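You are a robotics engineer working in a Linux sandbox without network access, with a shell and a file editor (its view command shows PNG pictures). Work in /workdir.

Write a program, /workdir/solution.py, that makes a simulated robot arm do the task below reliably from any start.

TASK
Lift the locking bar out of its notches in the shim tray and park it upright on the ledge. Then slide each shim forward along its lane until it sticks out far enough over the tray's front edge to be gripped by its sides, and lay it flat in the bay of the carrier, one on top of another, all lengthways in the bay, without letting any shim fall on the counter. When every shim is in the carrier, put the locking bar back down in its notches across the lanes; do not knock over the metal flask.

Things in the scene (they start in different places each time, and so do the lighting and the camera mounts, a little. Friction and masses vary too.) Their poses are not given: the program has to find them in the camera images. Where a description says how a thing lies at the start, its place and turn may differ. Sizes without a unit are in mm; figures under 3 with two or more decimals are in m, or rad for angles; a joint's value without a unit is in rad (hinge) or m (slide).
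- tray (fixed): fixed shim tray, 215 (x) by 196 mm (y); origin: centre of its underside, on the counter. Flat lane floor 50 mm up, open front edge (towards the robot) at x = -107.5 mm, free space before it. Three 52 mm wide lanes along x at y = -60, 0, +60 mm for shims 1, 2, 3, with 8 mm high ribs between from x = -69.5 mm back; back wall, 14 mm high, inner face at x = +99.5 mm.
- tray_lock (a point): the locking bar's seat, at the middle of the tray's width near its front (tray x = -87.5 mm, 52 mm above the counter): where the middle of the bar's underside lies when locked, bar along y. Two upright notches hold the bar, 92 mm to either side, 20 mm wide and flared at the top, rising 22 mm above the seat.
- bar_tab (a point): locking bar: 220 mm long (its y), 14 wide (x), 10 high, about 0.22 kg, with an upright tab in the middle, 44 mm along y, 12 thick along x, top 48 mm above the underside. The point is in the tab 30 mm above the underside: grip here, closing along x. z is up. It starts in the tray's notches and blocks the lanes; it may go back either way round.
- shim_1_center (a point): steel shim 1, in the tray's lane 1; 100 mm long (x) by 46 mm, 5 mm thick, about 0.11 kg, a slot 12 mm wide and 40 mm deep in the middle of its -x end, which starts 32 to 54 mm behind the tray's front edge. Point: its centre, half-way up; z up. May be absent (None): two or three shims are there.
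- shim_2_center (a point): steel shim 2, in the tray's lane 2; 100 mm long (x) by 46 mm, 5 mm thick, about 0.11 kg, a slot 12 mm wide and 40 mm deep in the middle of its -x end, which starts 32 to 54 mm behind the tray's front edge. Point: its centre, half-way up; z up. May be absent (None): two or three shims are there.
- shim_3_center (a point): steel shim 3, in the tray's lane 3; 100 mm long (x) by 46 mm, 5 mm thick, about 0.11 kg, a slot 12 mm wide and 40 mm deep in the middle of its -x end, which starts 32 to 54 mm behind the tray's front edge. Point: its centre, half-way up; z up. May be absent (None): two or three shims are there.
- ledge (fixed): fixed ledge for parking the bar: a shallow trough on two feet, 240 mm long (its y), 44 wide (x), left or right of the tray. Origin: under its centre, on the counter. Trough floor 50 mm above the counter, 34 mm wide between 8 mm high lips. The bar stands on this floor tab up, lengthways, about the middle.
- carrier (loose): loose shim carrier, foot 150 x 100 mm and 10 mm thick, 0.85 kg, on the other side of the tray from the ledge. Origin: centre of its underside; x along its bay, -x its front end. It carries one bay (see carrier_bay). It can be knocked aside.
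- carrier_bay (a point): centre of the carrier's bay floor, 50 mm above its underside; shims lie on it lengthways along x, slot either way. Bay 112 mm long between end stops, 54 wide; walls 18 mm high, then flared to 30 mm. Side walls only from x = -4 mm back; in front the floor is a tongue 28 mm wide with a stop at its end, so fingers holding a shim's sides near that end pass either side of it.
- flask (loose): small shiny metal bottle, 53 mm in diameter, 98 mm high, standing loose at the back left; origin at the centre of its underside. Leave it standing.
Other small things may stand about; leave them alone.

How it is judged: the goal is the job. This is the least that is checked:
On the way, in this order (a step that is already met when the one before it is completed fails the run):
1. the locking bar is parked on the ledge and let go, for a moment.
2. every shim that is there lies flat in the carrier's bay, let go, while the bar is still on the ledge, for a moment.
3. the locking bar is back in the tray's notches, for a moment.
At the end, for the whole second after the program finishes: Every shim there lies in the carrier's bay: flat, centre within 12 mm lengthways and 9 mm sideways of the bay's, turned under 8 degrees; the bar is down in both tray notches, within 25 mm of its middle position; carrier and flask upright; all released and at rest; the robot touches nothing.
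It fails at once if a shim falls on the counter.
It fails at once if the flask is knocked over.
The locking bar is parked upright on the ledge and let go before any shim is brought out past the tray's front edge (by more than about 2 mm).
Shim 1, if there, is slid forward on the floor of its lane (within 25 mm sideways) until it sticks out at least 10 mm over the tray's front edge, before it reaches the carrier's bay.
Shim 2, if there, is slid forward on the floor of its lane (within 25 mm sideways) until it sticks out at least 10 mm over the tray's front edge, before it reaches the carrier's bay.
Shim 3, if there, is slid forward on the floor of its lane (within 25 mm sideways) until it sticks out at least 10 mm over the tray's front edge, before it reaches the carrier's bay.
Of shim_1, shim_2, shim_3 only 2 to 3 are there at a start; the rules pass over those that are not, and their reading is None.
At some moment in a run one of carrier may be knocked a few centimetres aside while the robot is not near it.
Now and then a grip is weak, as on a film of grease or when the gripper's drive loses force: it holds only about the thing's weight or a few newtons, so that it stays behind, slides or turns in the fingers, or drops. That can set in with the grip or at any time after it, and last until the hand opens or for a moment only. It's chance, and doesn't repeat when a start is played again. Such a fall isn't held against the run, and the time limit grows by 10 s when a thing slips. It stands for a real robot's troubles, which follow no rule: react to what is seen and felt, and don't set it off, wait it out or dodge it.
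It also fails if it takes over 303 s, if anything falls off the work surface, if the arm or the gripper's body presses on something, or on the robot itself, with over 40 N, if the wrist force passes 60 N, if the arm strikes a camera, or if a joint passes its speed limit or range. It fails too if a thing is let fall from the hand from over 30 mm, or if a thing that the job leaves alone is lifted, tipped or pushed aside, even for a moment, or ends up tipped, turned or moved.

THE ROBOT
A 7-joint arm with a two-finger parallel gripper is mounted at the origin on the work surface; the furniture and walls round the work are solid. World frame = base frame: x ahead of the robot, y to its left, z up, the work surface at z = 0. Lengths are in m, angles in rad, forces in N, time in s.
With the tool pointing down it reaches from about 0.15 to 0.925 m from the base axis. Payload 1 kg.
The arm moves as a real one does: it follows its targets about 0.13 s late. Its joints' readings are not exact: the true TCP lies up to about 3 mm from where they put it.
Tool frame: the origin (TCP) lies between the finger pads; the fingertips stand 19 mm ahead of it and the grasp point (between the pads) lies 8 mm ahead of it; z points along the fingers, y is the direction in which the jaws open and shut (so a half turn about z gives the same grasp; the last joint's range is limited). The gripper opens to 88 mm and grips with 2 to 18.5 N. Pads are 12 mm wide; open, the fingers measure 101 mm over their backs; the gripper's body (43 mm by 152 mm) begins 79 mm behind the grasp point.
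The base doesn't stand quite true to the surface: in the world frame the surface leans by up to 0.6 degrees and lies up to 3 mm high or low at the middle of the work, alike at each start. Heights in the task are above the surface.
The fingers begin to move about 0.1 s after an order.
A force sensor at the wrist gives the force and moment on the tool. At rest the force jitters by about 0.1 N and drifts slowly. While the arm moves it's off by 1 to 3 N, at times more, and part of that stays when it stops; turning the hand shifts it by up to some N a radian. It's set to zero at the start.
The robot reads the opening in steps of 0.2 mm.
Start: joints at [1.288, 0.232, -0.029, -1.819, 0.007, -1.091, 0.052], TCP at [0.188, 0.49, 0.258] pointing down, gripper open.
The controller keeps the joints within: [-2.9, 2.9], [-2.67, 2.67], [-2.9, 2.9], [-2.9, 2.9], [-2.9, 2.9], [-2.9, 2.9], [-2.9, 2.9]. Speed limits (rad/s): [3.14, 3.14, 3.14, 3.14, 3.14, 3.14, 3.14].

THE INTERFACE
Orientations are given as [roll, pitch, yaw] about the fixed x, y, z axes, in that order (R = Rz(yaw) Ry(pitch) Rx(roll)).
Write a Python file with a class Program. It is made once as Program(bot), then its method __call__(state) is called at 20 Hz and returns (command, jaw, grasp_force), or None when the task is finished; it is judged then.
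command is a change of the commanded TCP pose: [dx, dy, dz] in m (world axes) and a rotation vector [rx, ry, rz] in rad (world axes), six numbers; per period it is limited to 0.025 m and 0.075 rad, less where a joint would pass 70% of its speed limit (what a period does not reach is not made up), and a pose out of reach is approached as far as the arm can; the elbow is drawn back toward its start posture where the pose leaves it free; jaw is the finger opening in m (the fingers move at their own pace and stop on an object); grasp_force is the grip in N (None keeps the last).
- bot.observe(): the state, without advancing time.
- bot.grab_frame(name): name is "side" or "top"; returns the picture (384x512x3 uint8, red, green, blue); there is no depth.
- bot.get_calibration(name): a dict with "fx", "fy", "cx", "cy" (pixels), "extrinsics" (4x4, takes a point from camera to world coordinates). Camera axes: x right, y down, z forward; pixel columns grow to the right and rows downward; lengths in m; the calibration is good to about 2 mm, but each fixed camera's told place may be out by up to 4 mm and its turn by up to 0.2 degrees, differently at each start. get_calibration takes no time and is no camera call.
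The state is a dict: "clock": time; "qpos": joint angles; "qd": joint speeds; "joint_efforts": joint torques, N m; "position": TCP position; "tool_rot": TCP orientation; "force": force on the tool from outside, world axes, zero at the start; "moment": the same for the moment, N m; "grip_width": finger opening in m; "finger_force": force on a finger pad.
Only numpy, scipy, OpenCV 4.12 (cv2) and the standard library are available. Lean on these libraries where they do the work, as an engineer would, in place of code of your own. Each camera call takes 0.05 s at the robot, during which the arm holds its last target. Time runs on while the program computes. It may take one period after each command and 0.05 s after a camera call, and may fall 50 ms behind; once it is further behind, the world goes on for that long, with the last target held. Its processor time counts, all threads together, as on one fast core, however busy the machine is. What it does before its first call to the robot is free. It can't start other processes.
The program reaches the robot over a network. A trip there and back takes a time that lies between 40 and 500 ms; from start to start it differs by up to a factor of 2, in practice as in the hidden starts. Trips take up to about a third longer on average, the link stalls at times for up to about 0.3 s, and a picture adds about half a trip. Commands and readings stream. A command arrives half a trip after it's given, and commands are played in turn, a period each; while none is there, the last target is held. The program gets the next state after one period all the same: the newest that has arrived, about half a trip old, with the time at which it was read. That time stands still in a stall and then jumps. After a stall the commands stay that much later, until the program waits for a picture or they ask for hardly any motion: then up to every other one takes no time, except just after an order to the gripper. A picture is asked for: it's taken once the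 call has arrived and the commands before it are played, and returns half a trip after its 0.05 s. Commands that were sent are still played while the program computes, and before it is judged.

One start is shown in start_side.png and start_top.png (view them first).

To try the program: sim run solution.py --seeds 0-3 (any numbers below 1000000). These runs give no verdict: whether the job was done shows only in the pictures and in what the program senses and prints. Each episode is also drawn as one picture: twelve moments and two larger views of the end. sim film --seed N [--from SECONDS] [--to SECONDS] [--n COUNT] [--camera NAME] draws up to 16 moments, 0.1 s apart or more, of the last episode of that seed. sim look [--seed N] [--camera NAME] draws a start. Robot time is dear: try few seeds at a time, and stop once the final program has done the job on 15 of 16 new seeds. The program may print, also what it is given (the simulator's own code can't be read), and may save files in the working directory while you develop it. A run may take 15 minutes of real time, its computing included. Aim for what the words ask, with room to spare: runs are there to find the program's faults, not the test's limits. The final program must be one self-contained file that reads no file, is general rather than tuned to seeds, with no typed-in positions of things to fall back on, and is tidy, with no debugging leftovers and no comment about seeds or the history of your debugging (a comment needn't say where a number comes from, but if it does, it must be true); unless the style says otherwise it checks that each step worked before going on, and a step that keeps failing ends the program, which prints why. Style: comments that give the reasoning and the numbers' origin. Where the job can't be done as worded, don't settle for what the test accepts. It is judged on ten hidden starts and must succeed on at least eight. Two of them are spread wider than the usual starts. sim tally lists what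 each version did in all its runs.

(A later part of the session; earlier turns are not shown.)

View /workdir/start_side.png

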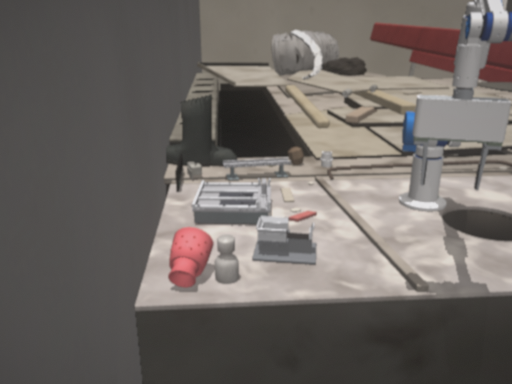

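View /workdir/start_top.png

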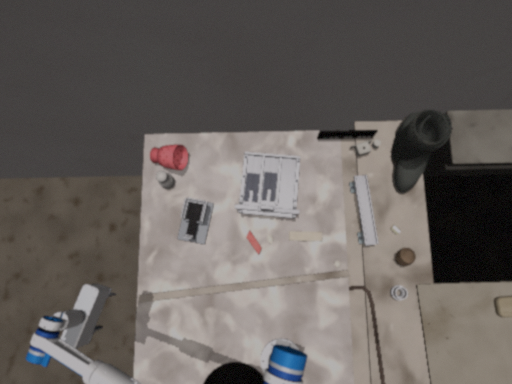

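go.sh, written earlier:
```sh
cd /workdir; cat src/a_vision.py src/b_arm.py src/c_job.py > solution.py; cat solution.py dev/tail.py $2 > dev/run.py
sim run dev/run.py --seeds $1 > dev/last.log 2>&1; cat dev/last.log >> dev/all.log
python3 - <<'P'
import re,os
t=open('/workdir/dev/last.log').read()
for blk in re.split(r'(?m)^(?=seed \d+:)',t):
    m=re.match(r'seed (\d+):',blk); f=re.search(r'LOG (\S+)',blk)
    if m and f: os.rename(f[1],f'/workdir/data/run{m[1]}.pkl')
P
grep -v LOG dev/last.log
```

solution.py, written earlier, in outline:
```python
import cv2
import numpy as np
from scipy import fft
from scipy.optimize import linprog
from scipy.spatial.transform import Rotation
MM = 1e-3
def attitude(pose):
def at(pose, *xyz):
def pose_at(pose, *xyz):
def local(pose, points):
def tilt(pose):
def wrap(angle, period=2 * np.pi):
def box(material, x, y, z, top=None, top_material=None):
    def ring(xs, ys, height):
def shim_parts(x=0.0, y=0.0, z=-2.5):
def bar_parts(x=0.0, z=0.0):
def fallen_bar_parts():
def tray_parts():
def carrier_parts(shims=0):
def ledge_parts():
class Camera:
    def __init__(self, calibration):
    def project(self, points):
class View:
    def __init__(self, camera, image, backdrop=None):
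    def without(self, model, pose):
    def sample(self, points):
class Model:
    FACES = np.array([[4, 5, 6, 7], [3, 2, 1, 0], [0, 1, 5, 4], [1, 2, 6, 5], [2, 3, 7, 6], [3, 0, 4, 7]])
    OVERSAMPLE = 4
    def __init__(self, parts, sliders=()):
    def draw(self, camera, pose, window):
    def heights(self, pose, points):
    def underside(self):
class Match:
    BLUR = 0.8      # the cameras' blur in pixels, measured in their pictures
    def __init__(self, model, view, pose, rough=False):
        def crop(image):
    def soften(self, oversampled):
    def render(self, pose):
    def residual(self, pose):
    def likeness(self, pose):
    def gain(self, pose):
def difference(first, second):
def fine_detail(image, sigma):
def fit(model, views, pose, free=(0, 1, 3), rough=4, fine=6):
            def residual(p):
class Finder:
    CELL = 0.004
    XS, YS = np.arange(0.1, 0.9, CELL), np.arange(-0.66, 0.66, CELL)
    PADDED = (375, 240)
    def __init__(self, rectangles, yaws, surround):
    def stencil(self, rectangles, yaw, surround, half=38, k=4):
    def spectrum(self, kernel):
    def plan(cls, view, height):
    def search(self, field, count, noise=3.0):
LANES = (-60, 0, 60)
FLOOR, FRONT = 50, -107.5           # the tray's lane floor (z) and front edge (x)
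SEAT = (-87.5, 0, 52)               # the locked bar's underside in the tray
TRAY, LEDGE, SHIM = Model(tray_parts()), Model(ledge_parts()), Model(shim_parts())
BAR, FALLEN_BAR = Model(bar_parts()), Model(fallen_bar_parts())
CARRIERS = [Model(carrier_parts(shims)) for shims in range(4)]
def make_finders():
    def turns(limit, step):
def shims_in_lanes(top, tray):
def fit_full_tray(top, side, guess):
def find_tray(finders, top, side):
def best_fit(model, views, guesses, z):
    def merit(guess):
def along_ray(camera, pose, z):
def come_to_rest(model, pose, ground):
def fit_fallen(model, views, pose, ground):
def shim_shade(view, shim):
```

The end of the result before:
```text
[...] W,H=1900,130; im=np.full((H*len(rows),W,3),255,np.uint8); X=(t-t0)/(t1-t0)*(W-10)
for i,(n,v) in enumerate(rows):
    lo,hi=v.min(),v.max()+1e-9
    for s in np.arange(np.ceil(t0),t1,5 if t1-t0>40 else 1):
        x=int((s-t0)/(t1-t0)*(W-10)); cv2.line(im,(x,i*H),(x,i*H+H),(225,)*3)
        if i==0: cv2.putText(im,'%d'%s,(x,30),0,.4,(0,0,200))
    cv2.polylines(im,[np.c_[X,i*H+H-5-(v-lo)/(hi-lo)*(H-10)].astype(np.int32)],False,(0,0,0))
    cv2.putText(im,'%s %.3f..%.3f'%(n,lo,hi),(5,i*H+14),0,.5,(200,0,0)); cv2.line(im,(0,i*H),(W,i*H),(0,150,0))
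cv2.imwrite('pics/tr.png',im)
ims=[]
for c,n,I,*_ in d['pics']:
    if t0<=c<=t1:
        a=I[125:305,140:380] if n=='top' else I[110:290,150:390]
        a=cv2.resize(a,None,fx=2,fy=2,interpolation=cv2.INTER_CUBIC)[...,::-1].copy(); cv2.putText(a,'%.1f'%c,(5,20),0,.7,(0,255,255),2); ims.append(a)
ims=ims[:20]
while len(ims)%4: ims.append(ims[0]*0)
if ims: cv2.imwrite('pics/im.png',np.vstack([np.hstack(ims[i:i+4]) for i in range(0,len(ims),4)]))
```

```bash
cd /workdir && bash dev/go.sh 203 | grep -v -e drawn -e printed; python3 dev/pl.py 203 58 75
```

```text
seed 203: ran (137.49 s, 9.22 s of it while the program computed)
  peaks (forces smoothed over 0.04 s; joint_speed as a share of its limit): {'wrist_N': 10.54, 'joint_speed': 0.53}
     21.5 s: found the tray with 2 shims, the carrier and the ledge
     27.6 s: the carrier has been moved
     36.9 s:   bay error None [-0.1  2.4  0. ]
     58.2 s:   tab -1.7
     58.2 s: the bar is on the ledge
     64.9 s:   shim tray [-26.2   0.1  52.5] carrier [  -6.3 -404.8   50.5] ang [-3.8]
     72.6 s:   shim tray [-25.9  -0.1  52.5] carrier [  -5.5 -405.    50.4] ang [-3.7]
     80.3 s:   shim tray [-25.1  -0.1  52.5] carrier [  -4.8 -405.1   50.4] ang [-3.6]
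     88.0 s:   shim tray [-24.8  -0.4  52.5] carrier [  -4.8 -405.5   50.4] ang [-3.7]
     95.9 s:   shim tray [-24.7  -0.7  52.5] carrier [  -4.7 -405.7   50.5] ang [-3.6]
    103.6 s:   shim tray [-24.3  -0.7  52.5] carrier [  -4.2 -405.8   50.5] ang [-3.5]
    111.5 s:   shim tray [-23.6  -0.8  52.5] carrier [  -3.6 -406.1   50.4] ang [-3.5]
    119.2 s:   shim tray [-23.2  -1.   52.5] carrier [  -3.2 -406.2   50.5] ang [-3.4]
    126.9 s:   shim tray [-22.3  -1.1  52.5] carrier [  -2.5 -406.4   50.5] ang [-3.1]
    134.9 s:   shim tray [-21.6  -1.1  52.5] carrier [  -1.8 -406.6   50.4] ang [-2.9]
    134.9 s: stopped: a shim could not be put in the bay
1 run
```

View /workdir/pics/tr.png

```bash
cd /workdir && cat > dev/q.py <<'E'
import sys,pickle,numpy as np
sys.path.insert(0,'.')
from solution import *
np.set_printoptions(suppress=True,precision=1,linewidth=200)
d=pickle.load(open(f'data/run{sys.argv[1]}.pkl','rb')); tr=d['vars']['tray']; print(tr*[1e3,1e3,1e3,57.3])
t0,t1=map(float,sys.argv[2:4])
for _,tg,jaw,s in d['log'][::int(sys.argv[4]) if len(sys.argv)>4 else 1]:
    if t0<=s['clock']<=t1:
        tip=s['position']+Rotation.from_euler('xyz',s['tool_rot']).apply(TIP*UP)
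        print('%.2f'%s['clock'],local(tr,tg),local(tr,tip),'%.1f'%(s['grip_width']*1e3),s['force'],'%.1f'%s['finger_force'])
E
python3 dev/q.py 203 60.5 63.5; python3 dev/q.py 203 4 22 3
```

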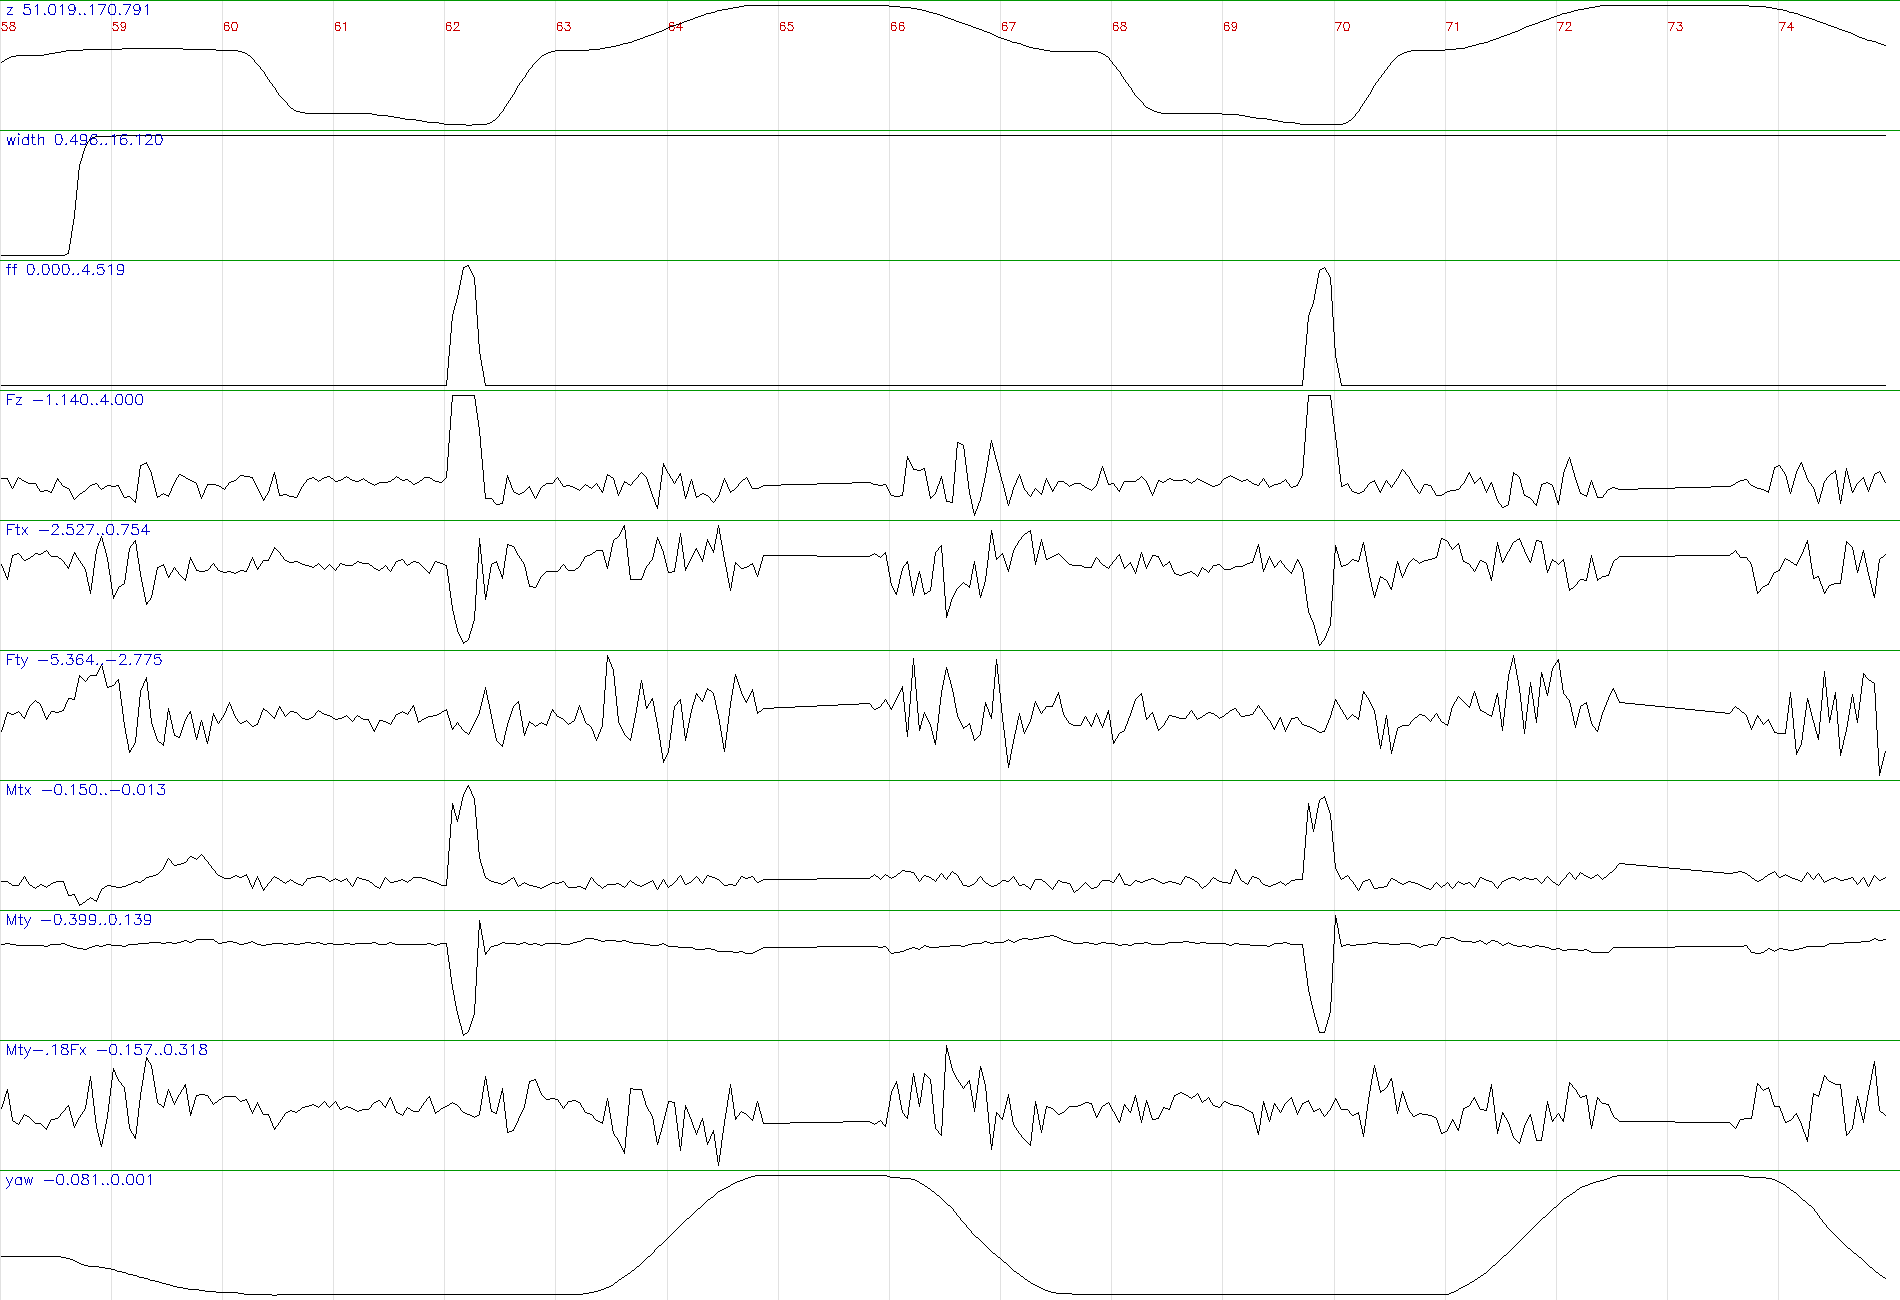

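```text
[608.3 -18.1  -3.8  -4.6]
60.52 [37.  0. 66.] [37.   0.4 84.4] 16.1 [ 0.3  3.9 -0.3] 0.0
60.57 [37.  0. 66.] [36.8  0.4 77.8] 16.1 [ 0.1  4.1 -0.3] 0.0
60.62 [37.  0. 66.] [36.6  0.4 72.4] 16.1 [ 0.1  4.  -0.4] 0.0
60.67 [37.  0. 66.] [36.5  0.4 68.8] 16.1 [ 0.1  4.  -0.4] 0.0
60.72 [37.  0. 66.] [36.5  0.4 66.9] 16.1 [0.  4.2 0.1] 0.0
60.77 [37.  0. 66.] [36.8  0.3 66.4] 16.1 [-0.   4.2  0.4] 0.0
60.82 [37.  0. 66.] [37.1  0.3 66.4] 16.1 [-0.1  4.1  0.4] 0.0
60.87 [37.  0. 66.] [37.2  0.3 66.4] 16.1 [0.  4.  0.3] 0.0
60.92 [37.  0. 66.] [37.2  0.3 66.4] 16.1 [-0.1  4.1  0.5] 0.0
60.97 [37.  0. 66.] [37.2  0.3 66.4] 16.1 [0.  4.1 0.5] 0.0
61.02 [37.  0. 66.] [37.1  0.3 66.4] 16.1 [-0.2  4.2  0.3] 0.0
61.07 [37.   0.  65.2] [37.1  0.3 66.4] 16.1 [0.  4.2 0.3] 0.0
61.12 [37.   0.  64.5] [37.1  0.3 66.4] 16.1 [-0.   4.1  0.5] 0.0
61.17 [37.   0.  63.7] [37.   0.3 66.4] 16.1 [-0.   4.2  0.3] 0.0
61.22 [37.  0. 63.] [37.   0.3 66.4] 16.1 [0.1 4.1 0.3] 0.0
61.27 [37.   0.  62.2] [37.1  0.3 66.4] 16.1 [0.  4.2 0.4] 0.0
61.32 [37.   0.  61.5] [37.2  0.3 66. ] 16.1 [0.  4.2 0.2] 0.0
61.37 [37.   0.  60.7] [37.3  0.4 65.4] 16.1 [-0.1  4.4  0.1] 0.0
61.42 [37.  0. 60.] [37.5  0.4 64.7] 16.1 [-0.2  4.2  0.3] 0.0
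61.47 [37.   0.  59.2] [37.6  0.4 63.9] 16.1 [-0.   4.2  0.3] 0.0
61.52 [37.   0.  58.5] [37.7  0.4 63.2] 16.1 [-0.2  4.3  0.3] 0.0
61.57 [37.   0.  57.7] [37.6  0.4 62.4] 16.1 [0.1 4.1 0.5] 0.0
61.62 [37.  0. 57.] [37.5  0.4 61.5] 16.1 [0.1 4.  0.3] 0.0
61.67 [37.   0.  56.2] [37.4  0.4 60.7] 16.1 [-0.   4.1  0.4] 0.0
61.72 [37.   0.  55.5] [37.4  0.4 59.9] 16.1 [0.1 3.9 0.1] 0.0
61.77 [37.   0.  54.7] [37.3  0.4 59.1] 16.1 [0.1 4.2 0.2] 0.0
61.82 [37.  0. 54.] [37.3  0.4 58.4] 16.1 [-0.1  4.2  0.5] 0.0
61.87 [37.   0.  53.2] [37.3  0.4 57.6] 16.1 [-0.2  4.1  0.5] 0.0
61.92 [37.   0.  52.5] [37.3  0.4 56.8] 16.1 [0.1 4.1 0.3] 0.0
61.97 [37.   0.  51.8] [37.2  0.4 56.1] 16.1 [0.  4.  0.3] 0.0
62.02 [37.   0.  51.8] [37.2  0.4 55.3] 16.1 [-0.   4.   0.4] 0.0
62.07 [37.   0.  54.9] [37.2  0.4 54.9] 16.1 [-1.2  4.5  5.6] 2.6
62.12 [37.   0.  56.2] [37.4  0.3 54.9] 16.1 [-1.8  4.4  6.9] 3.3
62.17 [37.   0.  59.6] [37.7  0.3 54.8] 16.1 [-2.2  4.6  9.2] 4.4
62.22 [37.   0.  64.9] [37.8  0.2 54.8] 16.1 [-2.   4.7  9.2] 4.5
62.27 [37.   0.  71.6] [37.8  0.2 54.9] 16.1 [-1.5  4.4  8.2] 4.0
62.32 [37.   0.  79.3] [37.8  0.3 55. ] 16.1 [0.7 4.  2.5] 1.3
62.37 [37.   0.  87.6] [36.4  0.3 55.4] 16.1 [-1.   3.6 -0.4] 0.0
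62.42 [37.   0.  96.1] [35.3  0.2 57.4] 16.1 [ 0.   4.1 -0.4] 0.0
62.47 [ 37.    0.  104.4] [34.8  0.1 61.7] 16.1 [ 0.1  4.6 -0.7] 0.0
62.52 [ 37.    0.  112.1] [35.1  0.2 68.2] 16.1 [-0.3  4.8 -0.7] 0.0
62.57 [ 37.    0.  118.8] [35.7  0.2 76.2] 16.1 [0.6 4.2 0.5] 0.0
62.62 [ 37.    0.  124.1] [36.4  0.3 84.9] 16.1 [ 0.5  3.9 -0.1] 0.0
62.67 [ 37.    0.  127.6] [36.9  0.3 93.8] 16.1 [ 0.2  3.8 -0.2] 0.0
62.72 [ 37.    0.  128.8] [ 37.3   0.3 102.4] 16.1 [ 0.   4.5 -0.1] 0.0
62.77 [ 37.    0.  128.8] [ 37.5   0.4 110.4] 16.1 [-0.6  4.3  0.1] 0.0
62.82 [ 37.    0.  128.8] [ 37.7   0.4 117.3] 16.1 [-0.6  4.4 -0.4] 0.0
62.87 [ 37.    0.  128.8] [ 37.8   0.4 122.9] 16.1 [-0.3  4.3  0. ] 0.0
62.92 [ 37.    0.  128.8] [ 37.9   0.4 126.6] 16.1 [-0.2  4.3  0.2] 0.0
62.97 [ 37.    0.  128.8] [ 37.8   0.4 128.5] 16.1 [-0.2  4.   0.2] 0.0
63.02 [ 35.9  -0.  128.9] [ 37.5   0.5 129. ] 16.1 [-0.2  4.1  0.5] 0.0
63.07 [ 32.6  -0.1 129.3] [ 37.2   0.6 129. ] 16.1 [-0.   4.2  0.1] 0.0
63.12 [ 27.2  -0.3 129.9] [ 37.    0.5 129. ] 16.1 [-0.1  4.3  0.1] 0.0
63.17 [ 20.   -0.5 130.8] [ 37.    0.4 129. ] 16.1 [-0.1  4.2  0. ] 0.0
63.22 [ 11.1  -0.7 131.8] [ 36.9   0.4 129.1] 16.1 [-0.1  3.9 -0.1] 0.0
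63.27 [  0.5  -1.  133. ] [ 36.3   0.4 129.5] 16.1 [0.2 4.2 0.2] 0.0
63.32 [-11.5  -1.3 134.3] [ 33.5   0.3 129.8] 16.1 [ 0.3  4.3 -0. ] 0.0
63.37 [-24.8  -1.7 135.9] [ 28.5   0.2 130.2] 16.1 [0.4 4.6 0.2] 0.0
63.42 [-39.3  -2.1 137.5] [ 21.5  -0.  130.8] 16.1 [ 0.4  4.3 -0.2] 0.0
63.47 [-54.7  -2.6 139.3] [ 13.   -0.3 131.8] 16.1 [-0.2  2.8  0.6] 0.0
[608.3 -18.1  -3.8  -4.6]
5.55 [-360.   -22.8  173.8] [-358.4  -10.6  174.2] 88.0 [-0.2  3.5 -0. ] 0.0
5.70 [-363.6  -53.7  173.8] [-358.4  -12.5  174. ] 88.0 [-0.1  4.1  0.1] 0.0
5.85 [-368.6  -97.   173.8] [-360.1  -29.2  174.1] 88.0 [ 0.2  4.1 -0.7] 0.0
6.00 [-374.3 -145.9  173.8] [-364.8  -63.2  173.5] 88.0 [-1.4  4.6  0.8] 0.0
6.15 [-379.9 -193.6  173.8] [-370.3 -107.2  173.6] 88.0 [0.3 5.  1.1] 0.0
6.30 [-384.6 -233.5  173.8] [-375.7 -155.4  173.7] 88.0 [-0.4  5.  -0.2] 0.0
6.45 [-387.5 -258.8  173.8] [-381.1 -201.1  173.7] 88.0 [ 0.5  3.6 -0.7] 0.0
6.60 [-388.2 -264.2  173.8] [-385.8 -237.9  173.7] 88.0 [ 1.1  5.1 -0. ] 0.0
6.75 [-388.2 -264.2  173.8] [-389.1 -259.2  173.6] 88.0 [ 1.2  4.3 -0.1] 0.0
6.90 [-388.2 -264.2  173.8] [-389.8 -263.3  173.4] 88.0 [ 0.4  4.9 -0.1] 0.0
7.05 [-388.2 -264.2  173.8] [-388.  -263.8  174.1] 88.0 [ 0.8  4.9 -0.4] 0.0
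7.20 [-388.2 -264.2  173.8] [-387.4 -264.2  174.5] 88.0 [ 1.   4.6 -0.1] 0.0
7.35 [-388.2 -264.2  173.8] [-387.6 -264.   174.3] 88.0 [ 1.1  4.8 -0.2] 0.0
7.50 [-388.2 -264.2  173.8] [-387.8 -263.9  174.3] 88.0 [ 0.9  4.7 -0.3] 0.0
7.65 [-388.2 -264.2  173.8] [-387.9 -263.9  174.2] 88.0 [ 1.   4.8 -0.1] 0.0
7.80 [-388.2 -264.2  173.8] [-388.  -263.9  174.2] 88.0 [ 0.8  4.7 -0.2] 0.0
7.95 [-388.2 -264.2  173.8] [-388.  -263.9  174.2] 88.0 [ 0.9  4.7 -0.1] 0.0
8.10 [-387.5 -263.8  173.8] [-388.  -263.9  174.2] 88.0 [ 1.   4.8 -0.3] 0.0
9.73 [-377.3 -257.9  172.8] [-388.  -263.9  174.2] 88.0 [ 0.9  4.7 -0. ] 0.0
9.88 [-356.5 -245.8  170.8] [-385.3 -262.   174.1] 75.1 [ 0.7  4.5 -0.4] 0.0
10.03 [-326.8 -228.5  167.9] [-373.1 -254.1  172.6] 47.9 [0.4 4.4 0.3] 0.0
10.18 [-290.1 -207.   164.4] [-350.6 -241.1  170.2] 19.8 [ 0.7  4.4 -0.5] 0.0
10.33 [-248.  -182.5  160.3] [-319.3 -223.3  167.3] 1.2 [ 0.2  3.9 -0.1] 0.0
10.48 [-202.4 -155.9  155.9] [-281.3 -201.5  163.8] 0.5 [0.1 5.  0.2] 0.0
10.63 [-154.9 -128.2  151.3] [-238.4 -176.7  159.7] 0.5 [ 0.5  4.3 -1.2] 0.0
10.78 [-107.5 -100.6  146.7] [-192.  -150.   155.3] 0.5 [ 0.9  3.3 -0.5] 0.0
10.93 [-61.9 -73.9 142.3] [-144.5 -122.3  150.7] 0.5 [-0.9  4.8  1. ] 0.0
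11.08 [-19.8 -49.4 138.3] [-97.5 -94.8 146.1] 0.5 [-0.1  3.9  0.1] 0.0
11.23 [ 16.9 -27.9 134.7] [-52.6 -68.5 141.7] 0.5 [0.5 3.9 0.3] 0.0
11.38 [ 46.6 -10.6 131.9] [-11.6 -44.5 137.6] 0.5 [0.4 3.9 0.1] 0.0
11.53 [ 67.4   1.5 129.9] [ 23.5 -23.9 134. ] 0.5 [ 0.3  3.8 -0.4] 0.0
11.68 [ 77.6   7.4 128.9] [ 51.1  -7.6 131.1] 0.5 [-0.4  3.8 -0. ] 0.0
11.83 [ 78.3   7.8 128.8] [ 69.4   3.2 129.2] 0.5 [-0.2  3.5 -0.1] 0.0
11.98 [ 78.3   7.8 127.5] [ 77.    7.4 128.7] 0.5 [-0.   3.6 -0.2] 0.0
12.13 [ 78.3   7.8 111.7] [ 77.9   8.5 129.1] 0.5 [ 0.1  3.7 -0.1] 0.0
12.28 [78.3  7.8 87.6] [ 79.7   9.5 125.5] 0.5 [-0.4  4.   0.6] 0.0
12.43 [78.3  7.8 67.7] [ 79.4   9.  106.6] 0.5 [-0.3  4.6  0.6] 0.0
12.58 [78.3  7.8 62.8] [78.2  8.5 82.1] 0.5 [ 0.1  3.7 -0.3] 0.0
12.73 [78.3  7.8 62.8] [77.7  8.3 65.7] 0.5 [0.2 3.9 0.2] 0.0
12.88 [78.3  7.8 62.8] [78.3  8.2 63.2] 0.5 [0.1 3.8 0.3] 0.0
13.03 [78.3  7.8 62.8] [78.5  8.1 63.2] 0.5 [-0.1  3.7  0.2] 0.0
13.18 [78.3  7.8 61.6] [78.4  8.2 63.2] 0.5 [-0.2  3.9  0.2] 0.0
13.33 [78.3  7.8 60.4] [78.6  8.2 63.2] 0.5 [-0.   4.   0.3] 0.0
13.48 [78.3  7.8 59.2] [78.8  8.2 62.2] 0.5 [0.1 4.  0.2] 0.0
13.63 [78.3  7.8 58. ] [78.7  8.2 60.8] 0.5 [0.1 3.7 0.3] 0.0
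13.78 [78.3  7.8 56.8] [78.5  8.2 59.4] 0.5 [-0.1  4.1  0.1] 0.0
13.93 [78.3  7.8 55.6] [78.5  8.2 58.1] 0.5 [-0.1  3.8  0.1] 0.0
14.08 [78.3  7.8 54.4] [78.5  8.2 56.9] 0.5 [-0.2  3.7  0.1] 0.0
14.23 [78.3  7.8 53.2] [78.5  8.2 55.7] 0.5 [-0.3  4.  -0.1] 0.0
14.38 [78.3  7.8 52. ] [78.5  8.2 54.5] 0.5 [-0.4  3.9  0.2] 0.0
14.53 [78.3  7.8 50.8] [78.5  8.2 53.3] 0.5 [-0.1  3.8  0.1] 0.0
14.68 [78.3  7.8 49.6] [78.5  8.2 52.1] 0.5 [0.2 3.9 0.2] 0.0
14.83 [78.3  7.8 48.4] [78.4  8.2 50.9] 0.5 [-0.2  3.9  0.1] 0.0
14.98 [78.3  7.8 50. ] [78.5  8.2 50. ] 0.5 [-0.7  4.2  3.3] 1.5
15.13 [82.8  7.8 52.6] [78.5  8.2 50. ] 0.5 [-2.8  4.4  6.8] 3.3
15.28 [85.3  7.8 54. ] [78.6  8.2 50.1] 0.5 [-0.1  3.8 -0. ] 0.0
15.43 [85.3  7.8 54. ] [83.1  8.4 52.6] 0.5 [-0.1  3.7  0.1] 0.0
15.58 [85.3  7.8 54. ] [85.1  8.1 54. ] 0.5 [-0.1  3.8  0. ] 0.0
15.73 [85.3  7.8 54. ] [85.1  7.8 54.1] 0.5 [-0.4  3.8 -0.1] 0.0
15.88 [87.1  7.8 54. ] [85.3  8.1 54.2] 0.5 [-0.2  3.7  0. ] 0.0
16.03 [88.9  7.8 54. ] [85.9  8.1 54.5] 0.5 [-0.   3.8  0. ] 0.0
16.18 [90.7  7.8 54. ] [87.7  8.1 54.5] 0.5 [ 0.1  3.8 -0.2] 0.0
16.33 [92.5  7.8 54. ] [89.5  8.2 54.4] 0.5 [-0.2  4.1  0.1] 0.0
16.48 [94.3  7.8 54. ] [91.3  8.2 54.4] 0.5 [-0.2  3.9  0.2] 0.0
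16.63 [96.1  7.8 54. ] [93.1  8.2 54.4] 0.5 [-0.1  3.9 -0. ] 0.0
16.78 [93.5  7.8 54. ] [93.5  8.2 54.3] 0.5 [-4.3  4.4  3.7] 2.2
16.93 [86.2  7.8 60.3] [93.5  8.2 54.3] 0.5 [-8.5  5.   7.3] 4.3
17.08 [76.   7.8 69.1] [93.4  8.2 54.7] 0.5 [ 0.6  3.8 -0.4] 0.0
17.23 [75.   7.8 70. ] [84.6  8.6 62.1] 0.5 [-0.1  3.7  0.3] 0.0
17.38 [75.   7.8 70. ] [77.1  8.2 70. ] 0.5 [-0.1  3.6  0. ] 0.0
17.53 [75.   7.8 70. ] [75.8  8.3 70.6] 0.5 [ 0.1  4.  -0.3] 0.0
17.68 [75.   7.8 70. ] [75.5  8.3 70.5] 5.7 [ 0.1  4.  -0.1] 0.0
17.83 [75.   7.8 70. ] [75.3  8.3 70.4] 31.5 [ 0.1  3.8 -0.2] 0.0
17.98 [75.   7.8 70. ] [75.3  8.3 70.4] 43.4 [ 0.2  3.9 -0.2] 0.0
18.13 [75.   7.8 70. ] [75.2  8.2 70.4] 43.9 [0.2 3.9 0.1] 0.0
18.28 [75.  17.3 70. ] [75.2  8.2 70.4] 43.9 [ 0.3  3.8 -0. ] 0.0
18.43 [75.  33.1 70. ] [75.   9.6 70.4] 43.9 [ 0.1  3.6 -0.3] 0.0
18.58 [75.  37.8 70. ] [74.2 21.1 70.6] 43.9 [ 0.   3.7 -0.6] 0.0
18.73 [75.  37.8 70. ] [74.7 34.4 70.9] 43.9 [-0.1  4.   0.1] 0.0
18.88 [75.  37.8 70. ] [74.9 37.9 70.6] 43.9 [-0.1  3.8  0.1] 0.0
19.03 [75.  37.8 70. ] [75.  37.9 70.5] 43.9 [-0.   3.7  0.1] 0.0
19.18 [75.  37.8 66.2] [75.1 38.3 70.4] 43.9 [-0.   3.6  0. ] 0.0
19.33 [75.  37.8 62.5] [75.3 38.4 69.5] 43.9 [0.3 3.6 0.1] 0.0
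19.48 [75.  37.8 58.7] [76.2 38.6 66.4] 43.9 [0.1 3.7 0.3] 0.0
19.63 [75.  37.8 55. ] [75.7 38.6 62.2] 43.9 [0.2 4.  0.3] 0.0
19.78 [75.  37.8 53. ] [75.4 38.6 58.3] 43.9 [0.1 3.9 0.5] 0.0
19.93 [75.  37.8 53. ] [75.2 38.6 54.6] 43.9 [ 0.1  3.8 -0.2] 0.0
20.08 [75.  37.8 53. ] [75.1 38.6 53.3] 43.9 [-0.1  3.8  0.2] 0.0
20.23 [75.  37.8 53. ] [75.2 38.6 53.3] 43.6 [0.  3.8 0.2] 0.0
20.38 [75.  37.8 53. ] [75.2 37.2 53.3] 22.3 [ 0.  -2.9 -0.8] 2.0
20.53 [75.  37.8 53. ] [75.3 30.  53.3] 7.7 [ 0.4 -1.4 -0.9] 12.0
20.68 [75.  37.8 53. ] [75.3 30.  53.3] 7.7 [ 0.6 -1.2 -0.8] 12.0
20.83 [75.  37.8 53. ] [75.3 30.  53.3] 7.7 [ 0.4 -1.2 -0.7] 12.0
20.98 [75.  37.8 53. ] [75.3 30.  53.3] 7.9 [ 0.4 -1.1 -0.9] 8.4
21.13 [75.  37.8 53. ] [74.8 37.2 52.9] 29.5 [-0.2  3.8 -0.1] 0.0
21.28 [75.  37.8 53. ] [74.7 38.7 52.9] 39.4 [ 0.   3.5 -0. ] 0.0
21.43 [75.  37.8 53. ] [74.7 38.8 52.8] 39.9 [-0.2  3.6 -0.1] 0.0
```

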